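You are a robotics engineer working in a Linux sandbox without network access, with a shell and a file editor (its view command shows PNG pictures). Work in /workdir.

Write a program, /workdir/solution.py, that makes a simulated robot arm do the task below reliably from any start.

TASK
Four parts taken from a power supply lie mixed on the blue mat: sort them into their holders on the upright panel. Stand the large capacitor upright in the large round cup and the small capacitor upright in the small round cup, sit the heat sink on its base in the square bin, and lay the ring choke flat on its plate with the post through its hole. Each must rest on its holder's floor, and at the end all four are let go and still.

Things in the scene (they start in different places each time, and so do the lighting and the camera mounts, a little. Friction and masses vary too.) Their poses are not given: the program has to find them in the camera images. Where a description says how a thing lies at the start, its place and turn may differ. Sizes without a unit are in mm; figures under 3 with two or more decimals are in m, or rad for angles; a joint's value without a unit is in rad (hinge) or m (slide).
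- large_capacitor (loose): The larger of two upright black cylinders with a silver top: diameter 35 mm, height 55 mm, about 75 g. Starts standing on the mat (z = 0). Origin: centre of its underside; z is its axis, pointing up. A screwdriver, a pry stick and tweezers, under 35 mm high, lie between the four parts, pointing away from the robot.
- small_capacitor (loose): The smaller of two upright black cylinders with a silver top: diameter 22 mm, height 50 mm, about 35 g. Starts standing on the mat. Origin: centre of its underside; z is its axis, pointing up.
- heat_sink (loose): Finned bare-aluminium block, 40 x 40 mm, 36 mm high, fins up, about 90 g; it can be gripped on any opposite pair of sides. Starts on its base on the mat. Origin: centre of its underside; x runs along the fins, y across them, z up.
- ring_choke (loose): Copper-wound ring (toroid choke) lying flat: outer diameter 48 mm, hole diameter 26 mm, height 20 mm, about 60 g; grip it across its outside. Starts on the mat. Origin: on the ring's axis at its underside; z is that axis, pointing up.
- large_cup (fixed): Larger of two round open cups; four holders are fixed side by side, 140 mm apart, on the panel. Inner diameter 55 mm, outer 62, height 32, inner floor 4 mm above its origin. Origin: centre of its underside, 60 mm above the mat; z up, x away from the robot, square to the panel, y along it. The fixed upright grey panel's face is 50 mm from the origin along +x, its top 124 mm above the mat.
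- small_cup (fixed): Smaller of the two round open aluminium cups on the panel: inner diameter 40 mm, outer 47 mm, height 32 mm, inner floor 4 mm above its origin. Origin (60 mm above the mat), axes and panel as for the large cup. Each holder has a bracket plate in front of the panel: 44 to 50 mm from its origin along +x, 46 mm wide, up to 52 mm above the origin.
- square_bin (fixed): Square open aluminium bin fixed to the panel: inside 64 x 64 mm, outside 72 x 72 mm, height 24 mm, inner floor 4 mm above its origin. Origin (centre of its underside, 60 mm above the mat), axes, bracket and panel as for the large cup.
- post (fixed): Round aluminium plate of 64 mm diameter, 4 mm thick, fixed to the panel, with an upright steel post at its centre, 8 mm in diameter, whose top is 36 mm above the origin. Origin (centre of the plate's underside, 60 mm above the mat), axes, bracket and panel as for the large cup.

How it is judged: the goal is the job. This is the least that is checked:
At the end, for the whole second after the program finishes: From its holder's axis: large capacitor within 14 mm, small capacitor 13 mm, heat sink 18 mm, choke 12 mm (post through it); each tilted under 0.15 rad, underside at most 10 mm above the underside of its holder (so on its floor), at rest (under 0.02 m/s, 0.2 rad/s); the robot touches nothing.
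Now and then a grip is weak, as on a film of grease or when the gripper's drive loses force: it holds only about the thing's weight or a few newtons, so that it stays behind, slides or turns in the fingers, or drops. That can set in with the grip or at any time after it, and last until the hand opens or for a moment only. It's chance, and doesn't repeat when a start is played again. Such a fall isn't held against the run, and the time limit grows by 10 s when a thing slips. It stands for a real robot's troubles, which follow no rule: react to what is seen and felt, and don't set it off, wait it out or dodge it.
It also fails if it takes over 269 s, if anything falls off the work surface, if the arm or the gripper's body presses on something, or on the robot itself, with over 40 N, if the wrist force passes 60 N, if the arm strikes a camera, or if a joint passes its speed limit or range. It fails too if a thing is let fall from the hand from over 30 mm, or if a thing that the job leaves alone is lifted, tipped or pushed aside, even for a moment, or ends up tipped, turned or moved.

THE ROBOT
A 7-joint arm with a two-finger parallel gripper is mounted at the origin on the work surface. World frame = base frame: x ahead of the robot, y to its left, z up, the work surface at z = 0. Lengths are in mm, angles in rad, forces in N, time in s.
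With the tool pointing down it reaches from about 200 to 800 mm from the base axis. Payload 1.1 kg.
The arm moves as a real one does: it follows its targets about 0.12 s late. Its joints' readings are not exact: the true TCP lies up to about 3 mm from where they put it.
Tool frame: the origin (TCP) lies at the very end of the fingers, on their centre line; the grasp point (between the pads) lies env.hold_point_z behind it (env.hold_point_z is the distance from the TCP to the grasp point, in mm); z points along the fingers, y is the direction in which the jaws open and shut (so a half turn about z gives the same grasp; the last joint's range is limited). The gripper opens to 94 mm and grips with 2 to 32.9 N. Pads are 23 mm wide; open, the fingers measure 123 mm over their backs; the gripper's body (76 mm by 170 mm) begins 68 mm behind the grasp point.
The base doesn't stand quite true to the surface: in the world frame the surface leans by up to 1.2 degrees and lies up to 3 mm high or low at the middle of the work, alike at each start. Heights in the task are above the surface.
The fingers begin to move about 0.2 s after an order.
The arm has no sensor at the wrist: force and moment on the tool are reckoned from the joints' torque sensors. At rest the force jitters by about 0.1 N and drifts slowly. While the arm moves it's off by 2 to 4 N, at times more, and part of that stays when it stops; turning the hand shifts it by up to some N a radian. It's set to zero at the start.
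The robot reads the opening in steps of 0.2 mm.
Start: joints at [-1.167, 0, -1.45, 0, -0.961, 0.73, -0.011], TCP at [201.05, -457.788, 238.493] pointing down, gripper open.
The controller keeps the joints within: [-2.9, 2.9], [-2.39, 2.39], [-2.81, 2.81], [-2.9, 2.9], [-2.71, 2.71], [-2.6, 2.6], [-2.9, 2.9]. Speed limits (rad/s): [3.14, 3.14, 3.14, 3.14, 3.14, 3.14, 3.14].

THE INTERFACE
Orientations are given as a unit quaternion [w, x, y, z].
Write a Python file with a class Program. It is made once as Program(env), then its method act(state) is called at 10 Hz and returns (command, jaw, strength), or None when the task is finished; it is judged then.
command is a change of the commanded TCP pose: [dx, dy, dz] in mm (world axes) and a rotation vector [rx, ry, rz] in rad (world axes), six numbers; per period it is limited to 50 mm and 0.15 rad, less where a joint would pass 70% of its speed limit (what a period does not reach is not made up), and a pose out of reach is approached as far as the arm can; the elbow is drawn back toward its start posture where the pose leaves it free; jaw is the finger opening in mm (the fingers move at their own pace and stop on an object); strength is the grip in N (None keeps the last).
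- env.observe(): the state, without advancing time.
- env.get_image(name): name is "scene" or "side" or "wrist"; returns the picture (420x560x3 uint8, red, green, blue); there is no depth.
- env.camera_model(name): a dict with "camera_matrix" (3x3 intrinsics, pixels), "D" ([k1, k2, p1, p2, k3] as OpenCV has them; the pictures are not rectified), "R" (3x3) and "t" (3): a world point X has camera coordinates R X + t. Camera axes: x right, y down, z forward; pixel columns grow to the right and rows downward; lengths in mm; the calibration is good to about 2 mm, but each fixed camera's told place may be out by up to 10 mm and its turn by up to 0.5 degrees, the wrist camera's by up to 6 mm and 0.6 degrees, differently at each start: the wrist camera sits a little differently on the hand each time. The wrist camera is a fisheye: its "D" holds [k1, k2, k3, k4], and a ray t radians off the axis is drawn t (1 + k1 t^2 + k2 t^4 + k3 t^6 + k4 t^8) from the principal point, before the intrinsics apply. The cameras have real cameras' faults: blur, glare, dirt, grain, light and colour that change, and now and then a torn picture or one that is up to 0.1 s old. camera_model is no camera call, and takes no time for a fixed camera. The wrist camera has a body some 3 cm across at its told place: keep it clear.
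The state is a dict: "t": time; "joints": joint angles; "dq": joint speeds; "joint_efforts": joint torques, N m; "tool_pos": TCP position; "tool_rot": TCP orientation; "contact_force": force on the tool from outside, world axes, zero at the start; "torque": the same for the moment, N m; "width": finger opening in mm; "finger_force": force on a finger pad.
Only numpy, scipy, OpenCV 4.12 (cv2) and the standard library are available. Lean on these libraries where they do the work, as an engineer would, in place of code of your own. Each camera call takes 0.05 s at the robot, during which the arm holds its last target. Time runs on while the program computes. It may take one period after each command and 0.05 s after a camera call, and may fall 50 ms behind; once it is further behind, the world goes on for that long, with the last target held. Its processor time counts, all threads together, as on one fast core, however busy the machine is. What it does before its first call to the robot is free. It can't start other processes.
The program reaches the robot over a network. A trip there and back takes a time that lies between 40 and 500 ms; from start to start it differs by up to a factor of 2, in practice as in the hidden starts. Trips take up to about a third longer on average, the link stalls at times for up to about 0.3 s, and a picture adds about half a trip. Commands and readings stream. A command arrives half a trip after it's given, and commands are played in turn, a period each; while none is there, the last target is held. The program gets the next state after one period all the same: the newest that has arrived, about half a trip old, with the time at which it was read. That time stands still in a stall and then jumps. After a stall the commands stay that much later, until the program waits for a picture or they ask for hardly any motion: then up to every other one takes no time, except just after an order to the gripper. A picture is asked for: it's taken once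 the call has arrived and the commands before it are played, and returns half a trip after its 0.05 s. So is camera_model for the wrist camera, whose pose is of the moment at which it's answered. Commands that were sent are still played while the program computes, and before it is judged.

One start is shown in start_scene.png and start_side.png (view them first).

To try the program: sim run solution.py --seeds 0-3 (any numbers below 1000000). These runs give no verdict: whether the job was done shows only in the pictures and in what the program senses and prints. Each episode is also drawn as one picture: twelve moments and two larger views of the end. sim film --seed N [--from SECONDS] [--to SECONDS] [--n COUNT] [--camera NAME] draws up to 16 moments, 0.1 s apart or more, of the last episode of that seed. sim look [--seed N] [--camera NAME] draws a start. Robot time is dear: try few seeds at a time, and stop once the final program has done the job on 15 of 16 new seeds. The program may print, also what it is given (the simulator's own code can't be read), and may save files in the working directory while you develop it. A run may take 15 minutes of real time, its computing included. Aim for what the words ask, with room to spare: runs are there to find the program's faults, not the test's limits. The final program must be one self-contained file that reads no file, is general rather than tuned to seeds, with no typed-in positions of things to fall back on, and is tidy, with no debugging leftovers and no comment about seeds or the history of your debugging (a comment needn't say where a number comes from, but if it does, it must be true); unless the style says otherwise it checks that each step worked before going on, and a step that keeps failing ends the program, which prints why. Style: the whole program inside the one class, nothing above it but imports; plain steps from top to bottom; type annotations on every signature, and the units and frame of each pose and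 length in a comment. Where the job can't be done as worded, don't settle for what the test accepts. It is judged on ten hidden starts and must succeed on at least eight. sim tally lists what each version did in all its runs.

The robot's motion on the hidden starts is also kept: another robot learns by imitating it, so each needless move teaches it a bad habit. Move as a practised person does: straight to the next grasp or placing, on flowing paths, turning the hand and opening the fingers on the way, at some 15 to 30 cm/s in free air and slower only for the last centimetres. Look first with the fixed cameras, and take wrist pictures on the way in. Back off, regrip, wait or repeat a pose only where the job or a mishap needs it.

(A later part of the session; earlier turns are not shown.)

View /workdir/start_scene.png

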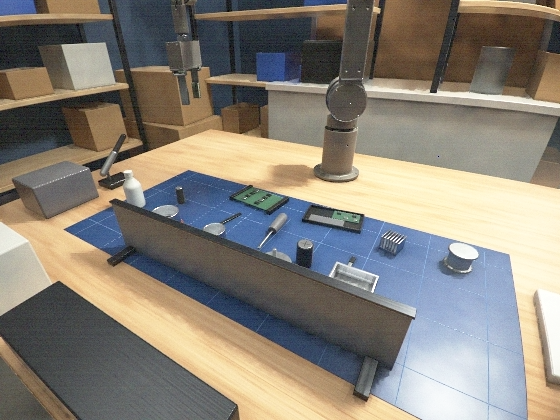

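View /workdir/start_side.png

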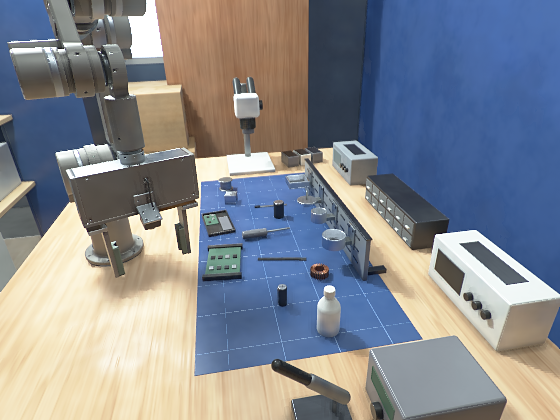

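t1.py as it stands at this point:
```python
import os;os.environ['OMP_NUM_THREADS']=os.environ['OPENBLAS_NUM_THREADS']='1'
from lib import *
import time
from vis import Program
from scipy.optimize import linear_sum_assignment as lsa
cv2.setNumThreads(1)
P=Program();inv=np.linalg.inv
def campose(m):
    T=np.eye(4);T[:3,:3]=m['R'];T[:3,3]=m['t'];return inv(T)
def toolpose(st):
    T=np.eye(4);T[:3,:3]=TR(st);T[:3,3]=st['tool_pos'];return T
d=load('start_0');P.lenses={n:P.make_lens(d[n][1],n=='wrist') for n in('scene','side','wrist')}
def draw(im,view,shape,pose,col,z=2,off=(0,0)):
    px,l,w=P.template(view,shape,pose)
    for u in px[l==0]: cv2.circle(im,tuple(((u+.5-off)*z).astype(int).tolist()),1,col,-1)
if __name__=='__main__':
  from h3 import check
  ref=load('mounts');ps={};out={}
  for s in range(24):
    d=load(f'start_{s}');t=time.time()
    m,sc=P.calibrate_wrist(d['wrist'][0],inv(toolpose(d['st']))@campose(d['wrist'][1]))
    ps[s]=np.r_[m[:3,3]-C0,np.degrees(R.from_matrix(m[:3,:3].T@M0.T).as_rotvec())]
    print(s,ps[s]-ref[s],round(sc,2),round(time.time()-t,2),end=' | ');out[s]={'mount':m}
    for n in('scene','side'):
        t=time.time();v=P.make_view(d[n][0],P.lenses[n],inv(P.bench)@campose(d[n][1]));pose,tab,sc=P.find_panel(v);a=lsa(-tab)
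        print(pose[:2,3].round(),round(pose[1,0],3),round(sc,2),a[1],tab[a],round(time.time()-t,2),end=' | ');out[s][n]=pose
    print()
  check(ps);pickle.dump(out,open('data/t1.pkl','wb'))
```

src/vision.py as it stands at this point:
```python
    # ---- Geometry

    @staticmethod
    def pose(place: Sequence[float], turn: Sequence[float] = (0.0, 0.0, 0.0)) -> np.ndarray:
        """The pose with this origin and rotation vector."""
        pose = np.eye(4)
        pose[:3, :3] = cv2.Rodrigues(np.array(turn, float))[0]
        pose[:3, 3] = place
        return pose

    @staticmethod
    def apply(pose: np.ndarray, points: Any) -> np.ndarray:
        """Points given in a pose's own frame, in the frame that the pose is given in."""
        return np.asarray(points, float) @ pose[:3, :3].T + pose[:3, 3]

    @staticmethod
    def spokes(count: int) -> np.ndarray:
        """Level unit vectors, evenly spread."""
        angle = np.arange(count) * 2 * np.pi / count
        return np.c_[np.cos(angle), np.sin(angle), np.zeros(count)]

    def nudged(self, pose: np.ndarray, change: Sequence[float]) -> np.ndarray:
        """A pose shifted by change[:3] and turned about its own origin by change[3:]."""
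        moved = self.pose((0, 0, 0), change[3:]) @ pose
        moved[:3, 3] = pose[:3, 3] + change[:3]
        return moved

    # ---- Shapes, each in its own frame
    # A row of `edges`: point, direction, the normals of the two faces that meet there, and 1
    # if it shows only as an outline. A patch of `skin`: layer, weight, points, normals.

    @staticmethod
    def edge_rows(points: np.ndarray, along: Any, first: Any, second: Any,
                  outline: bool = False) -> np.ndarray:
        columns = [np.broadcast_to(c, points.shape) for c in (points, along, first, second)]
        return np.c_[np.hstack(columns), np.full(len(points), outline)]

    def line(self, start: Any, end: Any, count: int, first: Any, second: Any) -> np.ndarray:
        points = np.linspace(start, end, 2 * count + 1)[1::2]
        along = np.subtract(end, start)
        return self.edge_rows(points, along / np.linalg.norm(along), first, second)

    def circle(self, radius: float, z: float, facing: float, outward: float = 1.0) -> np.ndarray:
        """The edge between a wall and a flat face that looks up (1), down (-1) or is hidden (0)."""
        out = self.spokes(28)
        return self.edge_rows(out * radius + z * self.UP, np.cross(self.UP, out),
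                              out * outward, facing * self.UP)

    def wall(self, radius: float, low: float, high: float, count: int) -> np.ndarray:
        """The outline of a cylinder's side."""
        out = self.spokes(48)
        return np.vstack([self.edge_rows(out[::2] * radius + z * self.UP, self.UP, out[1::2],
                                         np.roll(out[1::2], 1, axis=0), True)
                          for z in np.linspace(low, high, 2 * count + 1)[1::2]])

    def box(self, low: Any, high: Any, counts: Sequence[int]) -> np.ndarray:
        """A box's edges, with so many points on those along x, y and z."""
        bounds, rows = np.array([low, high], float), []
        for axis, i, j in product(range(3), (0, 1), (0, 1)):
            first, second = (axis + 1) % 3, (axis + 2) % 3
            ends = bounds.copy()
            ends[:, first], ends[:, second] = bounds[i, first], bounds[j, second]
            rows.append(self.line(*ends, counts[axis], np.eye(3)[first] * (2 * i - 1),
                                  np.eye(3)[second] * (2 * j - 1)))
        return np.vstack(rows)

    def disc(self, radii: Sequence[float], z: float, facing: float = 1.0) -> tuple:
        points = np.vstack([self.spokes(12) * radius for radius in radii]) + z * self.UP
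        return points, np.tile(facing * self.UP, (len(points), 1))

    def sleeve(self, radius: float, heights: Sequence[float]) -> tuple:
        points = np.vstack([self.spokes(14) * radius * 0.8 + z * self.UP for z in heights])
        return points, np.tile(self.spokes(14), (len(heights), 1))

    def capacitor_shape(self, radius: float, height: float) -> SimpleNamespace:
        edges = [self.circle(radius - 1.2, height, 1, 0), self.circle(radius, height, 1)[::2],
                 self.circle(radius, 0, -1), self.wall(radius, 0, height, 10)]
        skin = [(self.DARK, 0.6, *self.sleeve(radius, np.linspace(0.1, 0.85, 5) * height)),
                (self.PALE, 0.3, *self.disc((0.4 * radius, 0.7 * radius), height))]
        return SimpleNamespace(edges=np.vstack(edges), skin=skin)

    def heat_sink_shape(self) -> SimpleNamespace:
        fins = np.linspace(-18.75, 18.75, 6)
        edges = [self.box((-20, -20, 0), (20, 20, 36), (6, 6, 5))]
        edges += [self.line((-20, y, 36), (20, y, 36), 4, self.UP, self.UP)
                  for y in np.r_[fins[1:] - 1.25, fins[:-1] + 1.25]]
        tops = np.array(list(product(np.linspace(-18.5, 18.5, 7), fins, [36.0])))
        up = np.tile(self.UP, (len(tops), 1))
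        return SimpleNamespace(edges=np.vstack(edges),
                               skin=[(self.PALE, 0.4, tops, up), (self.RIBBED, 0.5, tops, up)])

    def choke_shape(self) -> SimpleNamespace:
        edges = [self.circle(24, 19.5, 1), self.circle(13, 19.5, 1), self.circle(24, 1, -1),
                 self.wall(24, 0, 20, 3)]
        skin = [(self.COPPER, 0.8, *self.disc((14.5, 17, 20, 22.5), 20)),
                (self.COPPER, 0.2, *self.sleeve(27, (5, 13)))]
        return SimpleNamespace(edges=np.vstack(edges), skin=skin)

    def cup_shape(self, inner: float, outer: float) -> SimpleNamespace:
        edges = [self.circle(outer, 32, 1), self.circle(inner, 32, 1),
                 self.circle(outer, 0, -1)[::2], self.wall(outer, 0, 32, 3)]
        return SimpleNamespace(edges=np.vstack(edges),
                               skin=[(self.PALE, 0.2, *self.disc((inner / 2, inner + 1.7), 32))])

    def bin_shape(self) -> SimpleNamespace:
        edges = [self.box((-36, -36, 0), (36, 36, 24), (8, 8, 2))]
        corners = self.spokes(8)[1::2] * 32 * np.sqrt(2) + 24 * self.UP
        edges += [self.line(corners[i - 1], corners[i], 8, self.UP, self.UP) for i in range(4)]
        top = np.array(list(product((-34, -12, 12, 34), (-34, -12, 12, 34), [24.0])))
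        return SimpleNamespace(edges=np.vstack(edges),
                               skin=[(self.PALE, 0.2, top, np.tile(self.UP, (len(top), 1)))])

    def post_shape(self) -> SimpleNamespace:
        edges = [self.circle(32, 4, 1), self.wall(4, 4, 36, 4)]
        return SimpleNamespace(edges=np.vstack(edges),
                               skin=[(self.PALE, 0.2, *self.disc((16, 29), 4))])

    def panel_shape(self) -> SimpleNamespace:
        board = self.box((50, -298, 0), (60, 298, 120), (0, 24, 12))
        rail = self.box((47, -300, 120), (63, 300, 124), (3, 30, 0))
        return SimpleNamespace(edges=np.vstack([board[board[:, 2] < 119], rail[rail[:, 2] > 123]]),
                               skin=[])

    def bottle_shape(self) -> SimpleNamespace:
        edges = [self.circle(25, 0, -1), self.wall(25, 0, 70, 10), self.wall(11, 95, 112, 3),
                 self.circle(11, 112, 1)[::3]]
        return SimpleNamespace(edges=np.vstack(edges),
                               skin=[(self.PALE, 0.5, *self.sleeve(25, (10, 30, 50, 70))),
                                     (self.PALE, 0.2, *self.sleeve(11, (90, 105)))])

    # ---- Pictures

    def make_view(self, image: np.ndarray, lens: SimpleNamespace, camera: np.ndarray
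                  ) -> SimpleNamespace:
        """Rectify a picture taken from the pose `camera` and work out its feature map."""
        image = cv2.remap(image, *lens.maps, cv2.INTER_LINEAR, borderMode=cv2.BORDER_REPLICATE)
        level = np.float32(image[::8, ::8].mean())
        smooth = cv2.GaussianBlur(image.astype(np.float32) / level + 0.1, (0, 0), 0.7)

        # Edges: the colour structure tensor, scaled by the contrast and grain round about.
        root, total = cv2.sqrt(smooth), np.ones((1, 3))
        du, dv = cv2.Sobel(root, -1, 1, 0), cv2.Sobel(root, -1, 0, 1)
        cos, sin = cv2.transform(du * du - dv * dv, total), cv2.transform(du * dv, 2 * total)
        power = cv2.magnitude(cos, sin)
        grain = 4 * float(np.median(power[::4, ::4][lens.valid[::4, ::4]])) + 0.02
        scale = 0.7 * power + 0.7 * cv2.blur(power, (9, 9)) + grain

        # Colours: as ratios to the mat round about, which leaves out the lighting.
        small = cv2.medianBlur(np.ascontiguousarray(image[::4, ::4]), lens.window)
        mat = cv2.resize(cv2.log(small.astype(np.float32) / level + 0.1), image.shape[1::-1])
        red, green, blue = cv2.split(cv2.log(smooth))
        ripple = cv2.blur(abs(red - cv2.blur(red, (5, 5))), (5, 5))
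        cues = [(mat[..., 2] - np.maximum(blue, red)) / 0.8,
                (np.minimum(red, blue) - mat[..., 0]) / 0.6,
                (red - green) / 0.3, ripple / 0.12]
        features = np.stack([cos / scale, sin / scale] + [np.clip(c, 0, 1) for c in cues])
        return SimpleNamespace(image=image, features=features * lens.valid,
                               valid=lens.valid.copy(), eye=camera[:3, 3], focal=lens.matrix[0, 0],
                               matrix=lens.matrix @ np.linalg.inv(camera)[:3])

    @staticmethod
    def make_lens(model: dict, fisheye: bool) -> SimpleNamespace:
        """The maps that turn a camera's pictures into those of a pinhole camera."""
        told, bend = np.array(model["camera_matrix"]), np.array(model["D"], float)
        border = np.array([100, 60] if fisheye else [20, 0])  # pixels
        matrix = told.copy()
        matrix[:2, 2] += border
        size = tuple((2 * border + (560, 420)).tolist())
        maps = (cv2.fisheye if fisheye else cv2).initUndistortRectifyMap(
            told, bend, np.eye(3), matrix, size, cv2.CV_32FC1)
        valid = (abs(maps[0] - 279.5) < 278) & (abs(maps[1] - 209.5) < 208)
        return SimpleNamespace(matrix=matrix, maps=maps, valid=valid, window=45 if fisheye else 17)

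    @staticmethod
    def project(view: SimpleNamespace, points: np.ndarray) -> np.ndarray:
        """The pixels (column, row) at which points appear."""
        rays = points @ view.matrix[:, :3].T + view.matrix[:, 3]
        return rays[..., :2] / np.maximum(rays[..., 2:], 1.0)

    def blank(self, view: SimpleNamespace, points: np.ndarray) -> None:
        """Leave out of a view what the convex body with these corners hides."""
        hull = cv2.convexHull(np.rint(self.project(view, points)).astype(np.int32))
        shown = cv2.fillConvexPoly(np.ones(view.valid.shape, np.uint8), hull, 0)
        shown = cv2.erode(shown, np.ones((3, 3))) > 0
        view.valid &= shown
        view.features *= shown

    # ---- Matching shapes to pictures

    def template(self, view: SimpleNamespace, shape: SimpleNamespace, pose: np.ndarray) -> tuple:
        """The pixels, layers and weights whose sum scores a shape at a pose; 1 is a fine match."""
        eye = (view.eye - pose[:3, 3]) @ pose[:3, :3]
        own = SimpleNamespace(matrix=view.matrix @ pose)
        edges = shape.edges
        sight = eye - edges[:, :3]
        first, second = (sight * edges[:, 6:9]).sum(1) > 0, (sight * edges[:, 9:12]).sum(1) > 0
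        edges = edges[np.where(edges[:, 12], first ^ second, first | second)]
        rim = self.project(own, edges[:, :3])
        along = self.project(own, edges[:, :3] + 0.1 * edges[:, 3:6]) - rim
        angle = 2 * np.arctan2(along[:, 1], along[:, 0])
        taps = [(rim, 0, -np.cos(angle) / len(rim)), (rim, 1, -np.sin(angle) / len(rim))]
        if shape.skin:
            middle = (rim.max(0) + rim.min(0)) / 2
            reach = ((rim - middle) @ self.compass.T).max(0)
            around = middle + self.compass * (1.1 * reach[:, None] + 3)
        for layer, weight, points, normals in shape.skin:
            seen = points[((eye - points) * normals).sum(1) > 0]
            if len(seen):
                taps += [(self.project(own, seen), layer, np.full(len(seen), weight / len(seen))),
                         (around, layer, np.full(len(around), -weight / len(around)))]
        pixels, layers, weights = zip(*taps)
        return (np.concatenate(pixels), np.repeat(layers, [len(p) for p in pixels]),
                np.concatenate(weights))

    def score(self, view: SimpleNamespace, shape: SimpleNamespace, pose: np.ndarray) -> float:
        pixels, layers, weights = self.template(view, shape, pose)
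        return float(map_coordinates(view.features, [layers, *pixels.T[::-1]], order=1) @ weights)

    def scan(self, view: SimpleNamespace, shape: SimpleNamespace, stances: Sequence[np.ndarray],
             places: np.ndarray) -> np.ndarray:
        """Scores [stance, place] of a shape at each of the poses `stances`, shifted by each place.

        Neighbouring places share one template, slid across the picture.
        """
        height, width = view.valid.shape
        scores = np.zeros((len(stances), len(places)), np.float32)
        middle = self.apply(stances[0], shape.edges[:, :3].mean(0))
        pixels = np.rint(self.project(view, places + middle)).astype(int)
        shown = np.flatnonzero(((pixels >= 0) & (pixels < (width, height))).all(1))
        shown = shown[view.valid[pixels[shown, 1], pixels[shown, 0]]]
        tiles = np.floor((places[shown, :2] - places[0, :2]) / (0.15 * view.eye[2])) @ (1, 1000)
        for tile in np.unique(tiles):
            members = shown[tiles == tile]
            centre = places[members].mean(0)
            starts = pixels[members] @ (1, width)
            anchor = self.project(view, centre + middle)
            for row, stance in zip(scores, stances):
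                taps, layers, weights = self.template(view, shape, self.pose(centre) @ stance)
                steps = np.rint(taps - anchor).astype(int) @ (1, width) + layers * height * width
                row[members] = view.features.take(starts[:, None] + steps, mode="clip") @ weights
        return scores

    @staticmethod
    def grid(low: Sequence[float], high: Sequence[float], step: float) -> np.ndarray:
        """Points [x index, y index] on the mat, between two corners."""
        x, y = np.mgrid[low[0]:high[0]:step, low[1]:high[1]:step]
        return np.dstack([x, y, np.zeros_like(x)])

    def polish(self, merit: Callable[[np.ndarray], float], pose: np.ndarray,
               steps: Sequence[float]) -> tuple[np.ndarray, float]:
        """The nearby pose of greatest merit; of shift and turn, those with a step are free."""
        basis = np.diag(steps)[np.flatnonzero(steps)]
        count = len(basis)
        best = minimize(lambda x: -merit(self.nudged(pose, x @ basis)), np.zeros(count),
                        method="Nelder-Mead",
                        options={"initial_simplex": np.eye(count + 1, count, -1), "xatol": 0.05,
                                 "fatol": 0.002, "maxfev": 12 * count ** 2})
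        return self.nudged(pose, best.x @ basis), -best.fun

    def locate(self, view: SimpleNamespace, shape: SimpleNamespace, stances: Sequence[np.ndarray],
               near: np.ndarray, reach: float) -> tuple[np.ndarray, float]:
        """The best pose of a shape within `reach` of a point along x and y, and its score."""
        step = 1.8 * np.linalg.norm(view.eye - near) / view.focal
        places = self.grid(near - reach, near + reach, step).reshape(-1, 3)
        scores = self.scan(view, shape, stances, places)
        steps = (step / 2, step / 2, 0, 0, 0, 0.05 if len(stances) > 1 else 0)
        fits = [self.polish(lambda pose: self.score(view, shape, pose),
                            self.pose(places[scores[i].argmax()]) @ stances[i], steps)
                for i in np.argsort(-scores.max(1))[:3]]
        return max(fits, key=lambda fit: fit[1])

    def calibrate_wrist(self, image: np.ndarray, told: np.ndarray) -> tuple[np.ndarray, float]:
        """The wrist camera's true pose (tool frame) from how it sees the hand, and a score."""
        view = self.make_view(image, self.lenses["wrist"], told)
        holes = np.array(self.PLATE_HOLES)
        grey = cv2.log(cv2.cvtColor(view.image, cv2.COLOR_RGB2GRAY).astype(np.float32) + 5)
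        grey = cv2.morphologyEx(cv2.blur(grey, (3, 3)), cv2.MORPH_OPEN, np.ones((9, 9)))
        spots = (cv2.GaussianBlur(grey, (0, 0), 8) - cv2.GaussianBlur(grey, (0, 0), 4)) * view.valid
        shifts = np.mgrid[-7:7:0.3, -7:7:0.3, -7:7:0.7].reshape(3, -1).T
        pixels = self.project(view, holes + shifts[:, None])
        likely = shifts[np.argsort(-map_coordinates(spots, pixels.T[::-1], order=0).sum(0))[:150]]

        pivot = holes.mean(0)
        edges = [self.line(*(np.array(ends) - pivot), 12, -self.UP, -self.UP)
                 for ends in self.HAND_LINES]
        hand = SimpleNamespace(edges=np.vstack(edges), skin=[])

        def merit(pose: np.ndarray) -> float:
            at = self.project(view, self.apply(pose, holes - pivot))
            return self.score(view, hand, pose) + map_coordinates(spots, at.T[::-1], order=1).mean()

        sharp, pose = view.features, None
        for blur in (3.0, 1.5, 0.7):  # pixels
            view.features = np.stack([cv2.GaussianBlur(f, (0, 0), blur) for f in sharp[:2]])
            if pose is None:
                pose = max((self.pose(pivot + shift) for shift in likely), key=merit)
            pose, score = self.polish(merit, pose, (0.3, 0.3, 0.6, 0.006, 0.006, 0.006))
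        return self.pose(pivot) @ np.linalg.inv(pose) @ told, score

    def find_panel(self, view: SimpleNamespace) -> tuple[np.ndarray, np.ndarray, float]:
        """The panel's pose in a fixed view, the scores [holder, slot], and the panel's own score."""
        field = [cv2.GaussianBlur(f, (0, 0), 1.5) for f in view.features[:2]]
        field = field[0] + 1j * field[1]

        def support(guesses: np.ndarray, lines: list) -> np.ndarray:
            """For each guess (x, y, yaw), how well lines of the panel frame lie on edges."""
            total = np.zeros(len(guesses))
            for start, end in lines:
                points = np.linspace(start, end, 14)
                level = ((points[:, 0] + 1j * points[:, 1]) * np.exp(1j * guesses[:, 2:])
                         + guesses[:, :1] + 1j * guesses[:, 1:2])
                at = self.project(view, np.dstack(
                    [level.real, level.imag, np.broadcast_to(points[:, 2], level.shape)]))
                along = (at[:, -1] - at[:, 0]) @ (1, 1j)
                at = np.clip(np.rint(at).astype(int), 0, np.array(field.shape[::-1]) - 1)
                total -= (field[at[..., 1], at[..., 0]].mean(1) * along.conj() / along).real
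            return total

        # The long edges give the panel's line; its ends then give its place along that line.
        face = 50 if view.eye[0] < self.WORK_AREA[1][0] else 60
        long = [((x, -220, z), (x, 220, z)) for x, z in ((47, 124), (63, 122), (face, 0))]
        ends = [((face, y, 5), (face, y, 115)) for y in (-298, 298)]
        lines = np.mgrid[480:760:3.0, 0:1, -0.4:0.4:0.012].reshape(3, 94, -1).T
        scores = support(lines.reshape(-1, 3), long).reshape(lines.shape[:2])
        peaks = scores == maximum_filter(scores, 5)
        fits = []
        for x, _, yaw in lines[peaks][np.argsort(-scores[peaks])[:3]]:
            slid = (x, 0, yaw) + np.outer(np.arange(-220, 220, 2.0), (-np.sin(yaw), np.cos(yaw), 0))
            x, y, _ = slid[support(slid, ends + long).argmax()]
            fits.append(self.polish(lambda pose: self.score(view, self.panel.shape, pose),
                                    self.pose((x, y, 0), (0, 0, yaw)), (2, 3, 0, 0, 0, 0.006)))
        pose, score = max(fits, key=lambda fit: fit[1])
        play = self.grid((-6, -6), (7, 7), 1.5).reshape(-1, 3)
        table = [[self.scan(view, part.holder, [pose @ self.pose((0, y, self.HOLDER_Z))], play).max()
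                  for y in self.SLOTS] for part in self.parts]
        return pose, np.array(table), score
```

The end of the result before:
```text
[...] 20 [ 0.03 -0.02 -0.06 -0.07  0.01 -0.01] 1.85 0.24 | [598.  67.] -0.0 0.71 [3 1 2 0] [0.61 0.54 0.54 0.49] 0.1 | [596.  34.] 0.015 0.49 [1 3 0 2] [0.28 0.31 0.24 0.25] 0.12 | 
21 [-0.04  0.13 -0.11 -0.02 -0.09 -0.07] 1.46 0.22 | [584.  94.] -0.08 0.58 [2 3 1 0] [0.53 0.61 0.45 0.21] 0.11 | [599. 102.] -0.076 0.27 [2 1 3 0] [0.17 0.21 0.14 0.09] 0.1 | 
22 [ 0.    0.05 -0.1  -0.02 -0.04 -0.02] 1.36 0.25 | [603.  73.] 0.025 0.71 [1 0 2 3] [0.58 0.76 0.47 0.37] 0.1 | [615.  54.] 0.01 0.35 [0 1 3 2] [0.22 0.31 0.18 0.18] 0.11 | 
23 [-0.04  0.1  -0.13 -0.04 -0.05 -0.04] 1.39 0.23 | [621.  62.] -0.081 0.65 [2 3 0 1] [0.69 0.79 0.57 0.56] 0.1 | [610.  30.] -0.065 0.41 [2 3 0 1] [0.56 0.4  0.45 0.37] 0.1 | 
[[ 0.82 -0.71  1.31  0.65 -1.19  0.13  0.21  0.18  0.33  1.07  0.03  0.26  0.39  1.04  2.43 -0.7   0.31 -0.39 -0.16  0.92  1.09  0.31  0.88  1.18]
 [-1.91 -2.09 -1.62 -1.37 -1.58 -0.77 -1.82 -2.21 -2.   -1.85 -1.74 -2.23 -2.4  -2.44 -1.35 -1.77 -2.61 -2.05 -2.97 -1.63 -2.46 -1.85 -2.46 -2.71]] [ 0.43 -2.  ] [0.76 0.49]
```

```bash
cd /workdir; cat > t2.py <<'E'
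from t1 import *
o=[];r=load('t1')
for s,n in ((16,'scene'),(16,'side'),(18,'scene'),(2,'side'),(19,'scene'),(19,'side')):
    d=load(f'start_{s}');v=P.make_view(d[n][0],P.lenses[n],inv(P.bench)@campose(d[n][1]))
    im=cv2.resize(v.image[120:420,80:540,::-1],None,fx=2,fy=2,interpolation=2);draw(im,v,P.panel.shape,r[s][n],(0,0,255),2,(80,120));o.append(im)
cv2.imwrite('v.png',np.vstack([np.hstack(o[i*2:i*2+2]) for i in range(3)]))
E
python3 t2.py
```

View /workdir/v.png

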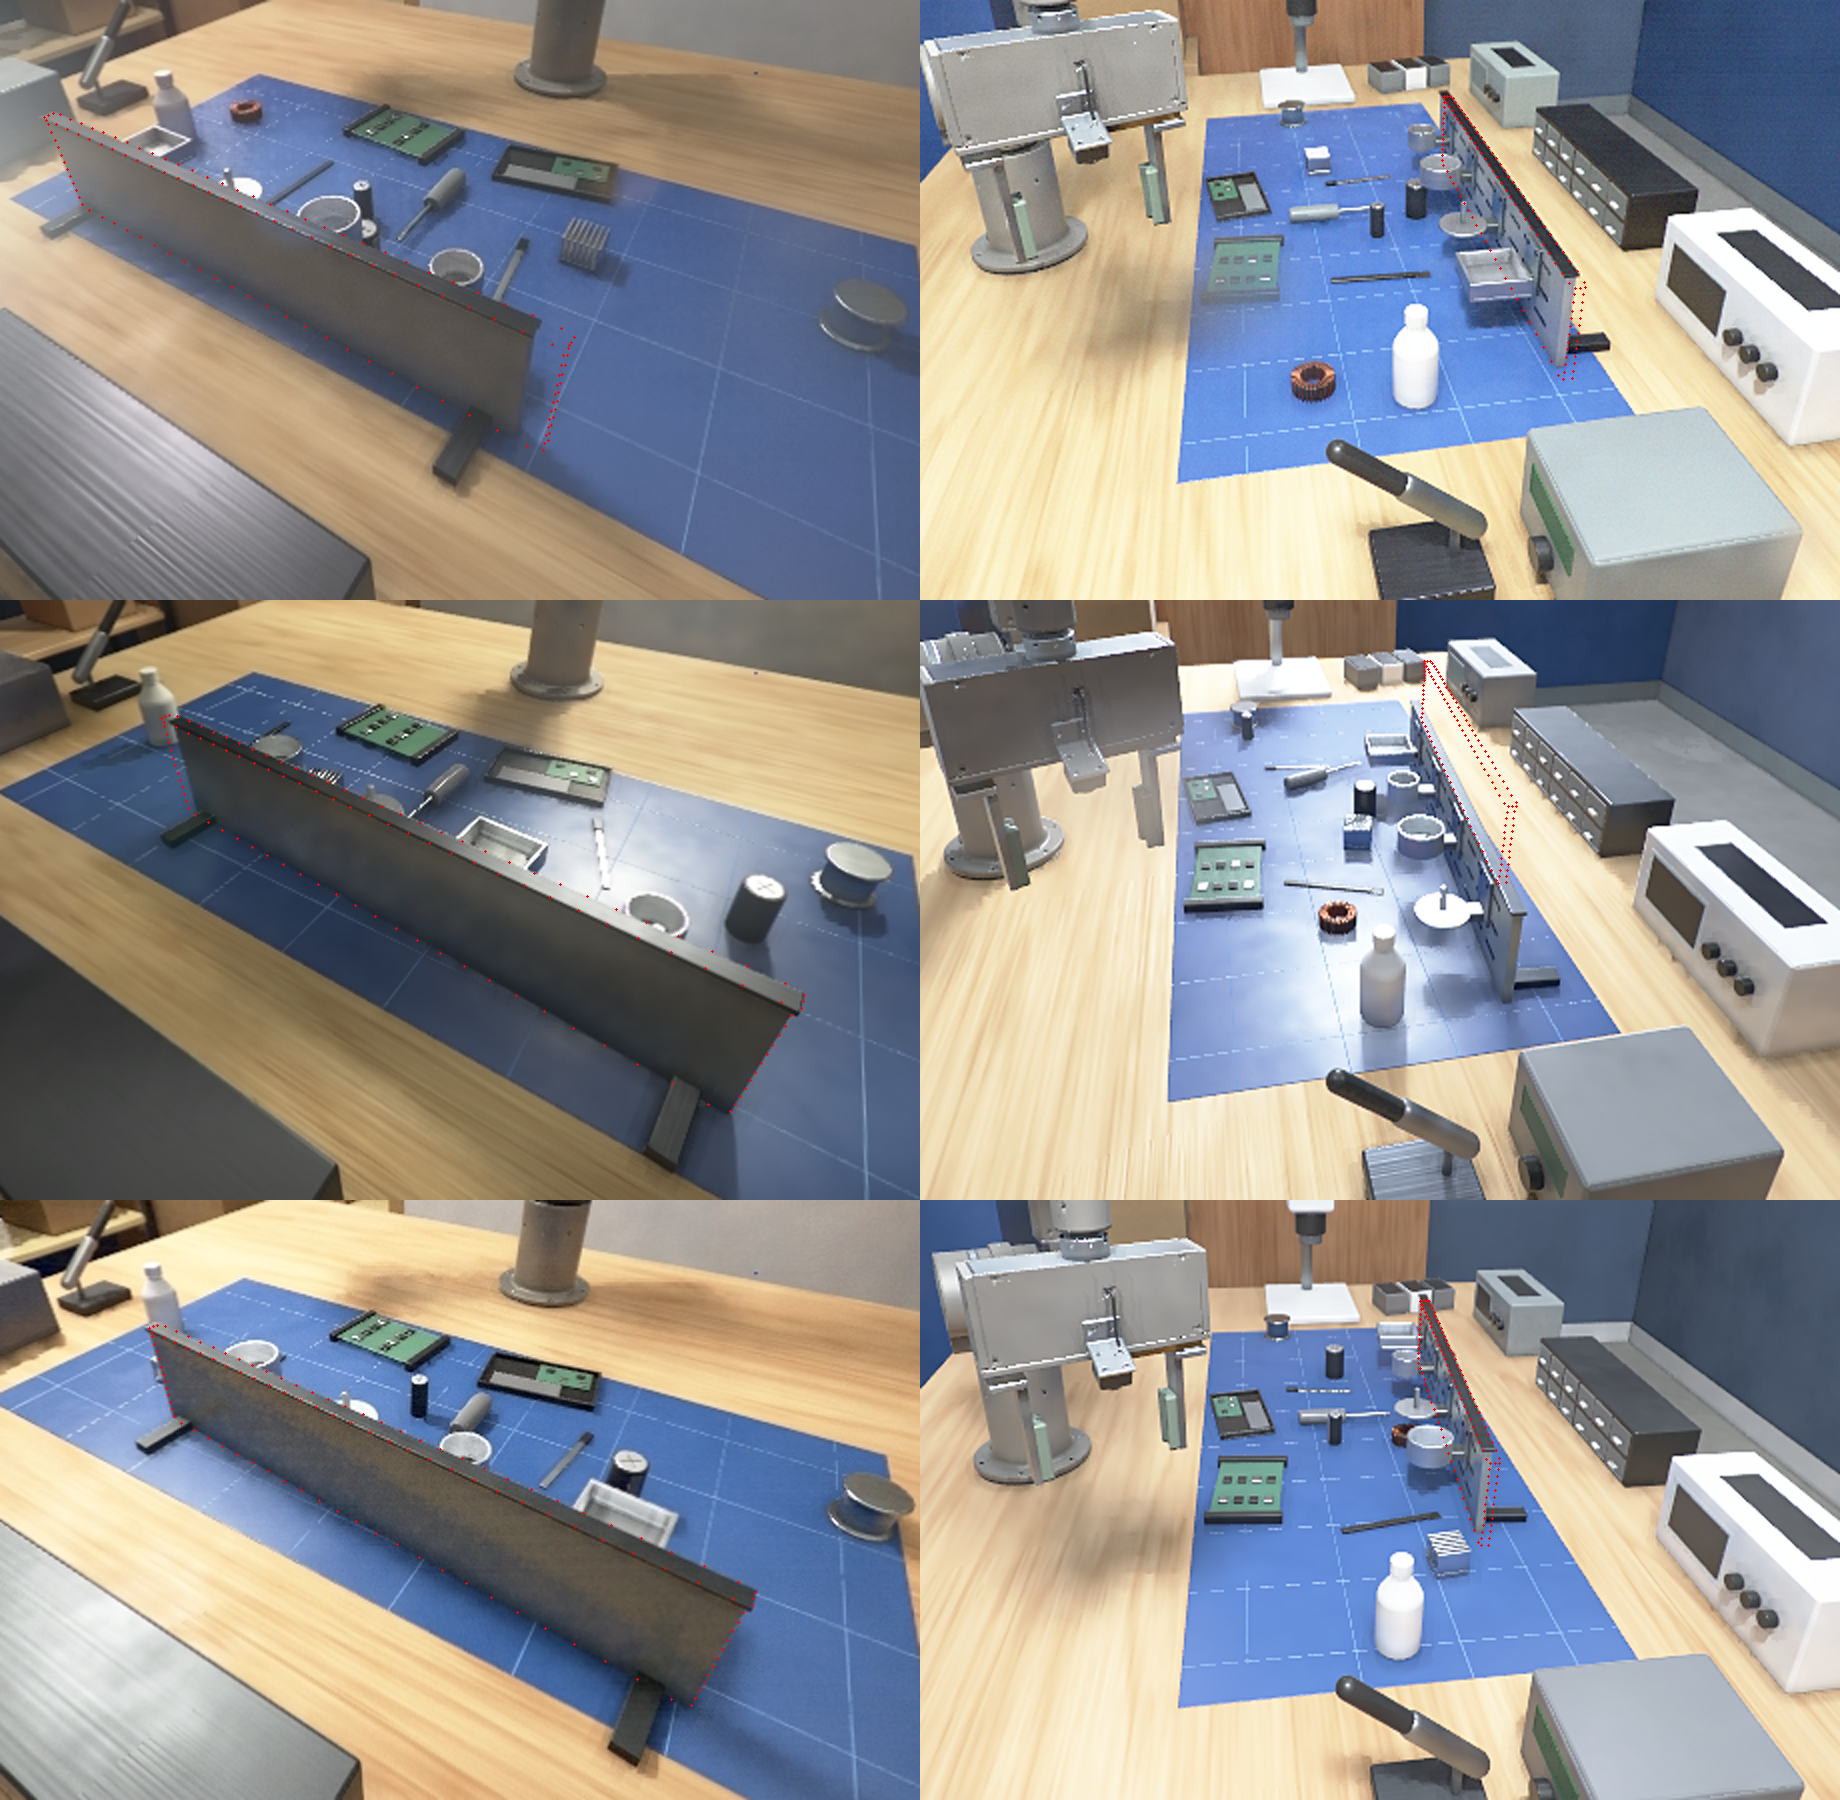

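```bash
cd /workdir; python3 - <<'E'
s=open('src/vision.py').read()
a=s.index('    def find_panel(');b=s.index('        field = [cv2.GaussianBlur(f, (0, 0), 1.5)')
s=s[:a]+'''    def find_panel(self, view: SimpleNamespace) -> tuple[np.ndarray, float]:
        """The panel's pose as a fixed camera sees it, and its score."""
'''+s[b:]
a=s.index("        # The long edges give")
s=s[:a]+'''        # The long edges give the panel's line; its ends give its place along that line, and
        # its seeming height, which takes up the error in the camera's own.
        face = 50 if view.eye[0] < self.WORK_AREA[1][0] else 60
        long = [((x, -220, z), (x, 220, z)) for x, z in ((47, 124), (63, 122), (face, 0))]
        ends = [((face, y, 5), (face, y, 115)) for y in (-298, 298)]
        lines = np.mgrid[460:760:3.0, 0:1, 0:1, -0.4:0.4:0.012].squeeze().T
        scores = support(lines.reshape(-1, 4), long).reshape(lines.shape[:2])
        peaks = scores == maximum_filter(scores, 5)
        slide, rise = np.mgrid[-240:240:3.0, -15:16:5.0].reshape(2, -1, 1)
        fits = []
        for *middle, yaw in lines[peaks][np.argsort(-scores[peaks])[:3]]:
            places = middle + slide * (-np.sin(yaw), np.cos(yaw), 0)
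            places += (view.eye - places - (55, 0, 80)) * rise / (view.eye[2] - 80)
            best = places[support(np.c_[places, np.full(len(places), yaw)], ends).argmax()]
            fits.append(self.polish(lambda pose: self.score(view, self.panel.shape, pose),
                                    self.pose(best, (0, 0, yaw)), (2, 2, 2, 0, 0, 0.006)))
        return max(fits, key=lambda fit: fit[1])

    def find_holders(self, views: list[SimpleNamespace], panel: np.ndarray) -> None:
        """Tell which holder is where, and bring the fixed views to agree on the panel's pose."""
        shifts, fits, table = self.grid((-30, -54), (31, 55), 2.5), [], 0
        for view in views:
            def scores(shape: SimpleNamespace, pose: np.ndarray) -> np.ndarray:
                flat = self.scan(view, shape, [pose], shifts.reshape(-1, 3))
                return flat.reshape(shifts.shape[:2])

            each = np.array([[scores(part.holder, panel @ self.pose((0, y, self.HOLDER_Z)))
                              for y in self.SLOTS] for part in self.parts])
            each = maximum_filter(each, (1, 1, 5, 7))
            total = scores(self.panel.shape, panel) + 2 * each.max(0).mean(0)
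            i, j = np.unravel_index(total.argmax(), total.shape)
            fits.append(self.pose(shifts[i, j]) @ panel)
            table = table + each[..., i, j]
        for part, slot in zip(self.parts, linear_sum_assignment(table, maximize=True)[1]):
            part.slot = self.pose((0, self.SLOTS[slot], self.HOLDER_Z))  # panel frame

        for index, view in enumerate(views):
            def merit(pose: np.ndarray) -> float:
                return (sum(self.score(view, part.holder, pose @ part.slot) for part in self.parts)
                        + 3 * self.score(view, self.panel.shape, pose) - (pose[2, 3] / 40) ** 2)

            fits[index] = self.polish(merit, fits[index], (2, 4, 2, 0, 0, 0.006))[0]
        mean = np.mean(fits, axis=0)
        self.panel.pose = self.pose((*mean[:2, 3], 0), (0, 0, np.arctan2(mean[1, 0], mean[0, 0])))
        for view, fit in zip(views, fits):
            error = fit @ np.linalg.inv(self.panel.pose)
            view.matrix, view.eye = view.matrix @ error, self.apply(np.linalg.inv(error), view.eye)
        self.dbg = fits, table

    def evidence(self, view: SimpleNamespace, thing: SimpleNamespace,
                 stances: Sequence[np.ndarray]) -> np.ndarray:
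        """How well a view shows a thing at each place of the work area [x index, y index]."""
        scores = self.scan(view, thing.shape, stances, self.area.reshape(-1, 3))
        return maximum_filter(scores.max(0).reshape(self.area.shape[:2]), (3, 5))
'''
open('src/vision.py','w').write(s)
E
cat src/head.py src/stub.py src/vision.py > vis.py
cat > t3.py <<'E'
from t1 import *
from itertools import product,permutations
from types import SimpleNamespace as S
import sys
r=load('t1');P.area=P.grid(*P.WORK_AREA,4.0);bottle=S(name='B',shape=P.bottle_shape());o=[]
def corners(a,b):return np.array(list(product(*zip(a,b))),float)
cols=dict(L=(0,0,255),S=(0,255,255),H=(255,0,255),C=(0,255,0),B=(255,128,0))
for s in range(24):
    d=load(f'start_{s}');t=time.time()
    V=[P.make_view(d[n][0],P.lenses[n],inv(P.bench)@campose(d[n][1])) for n in('scene','side')]
    pose,sc=P.find_panel(V[0]);P.find_holders(V,pose);f,tab=P.dbg
    q=sorted([tab[range(4),p].sum() for p in permutations(range(4))])
    print(s,[a[:3,3].round() for a in f],[round(float(a[1,0]),3) for a in f],[int(p.slot[1,3]) for p in P.parts],np.array(q[-2:]),round(time.time()-t,2))
    P.blank(V[0],P.apply(P.panel.pose,corners((47,-300,0),(63,300,124))))
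    T=inv(P.bench)@toolpose(d['st']);w=P.make_view(d['wrist'][0],P.lenses['wrist'],T@r[s]['mount'])
    for a,b in(((-14,46,-90),(12,62,0)),((-20,-90,-96),(38,90,-80))):P.blank(w,P.apply(T,corners(a,b)))
    V.append(w)
    im=cv2.resize(V[1].image[140:380,190:420,::-1],None,fx=2,fy=2,interpolation=2)
    for p in P.parts+[bottle]:
        st=[P.pose((0,0,0),(0,0,a)) for a in (np.arange(8)*np.pi/8 if p.name=='H' else [0])]
        E=np.array([P.evidence(v,p,st) for v in V]);tot=np.maximum(E-.25,0).sum(0)
        k=np.unravel_index(cv2.blur(tot,(5,3)).argmax(),tot.shape);far=np.linalg.norm(P.area-P.area[k],axis=2)>50;k2=np.unravel_index((tot*far).argmax(),tot.shape)
        print('    ',p.name,P.area[k][:2],E[:,k[0],k[1]],round(tot[k],2),' 2nd',P.area[k2][:2],E[:,k2[0],k2[1]],round(tot[k2],2))
        draw(im,V[1],p.shape,P.pose(P.area[k]),cols[p.name],2,(190,140))
    o.append(im)
print(time.time()-t)
cv2.imwrite('v.png',np.vstack([np.hstack(o[i*4:i*4+4]) for i in range(3)]));cv2.imwrite('v2.png',np.vstack([np.hstack(o[i*4:i*4+4]) for i in range(3,6)]))
E
python3 t3.py
```

View /workdir/v.png

View /workdir/v2.png

```text
Traceback (most recent call last):
  File "/workdir/t3.py", line 11, in <module>
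    pose,sc=P.find_panel(V[0]);P.find_holders(V,pose);f,tab=P.dbg
            ~~~~~~~~~~~~^^^^^^
  File "/workdir/vis.py", line 376, in find_panel
    scores = support(lines.reshape(-1, 4), long).reshape(lines.shape[:2])
             ~~~~~~~^^^^^^^^^^^^^^^^^^^^^^^^^^^^
  File "/workdir/vis.py", line 361, in support
    level = ((points[:, 0] + 1j * points[:, 1]) * np.exp(1j * guesses[:, 2:])
             ~~~~~~~~~~~~~~~~~~~~~~~~~~~~~~~~~~~^~~~~~~~~~~~~~~~~~~~~~~~~~~~~
ValueError: operands could not be broadcast together with shapes (14,) (6700,2)
```

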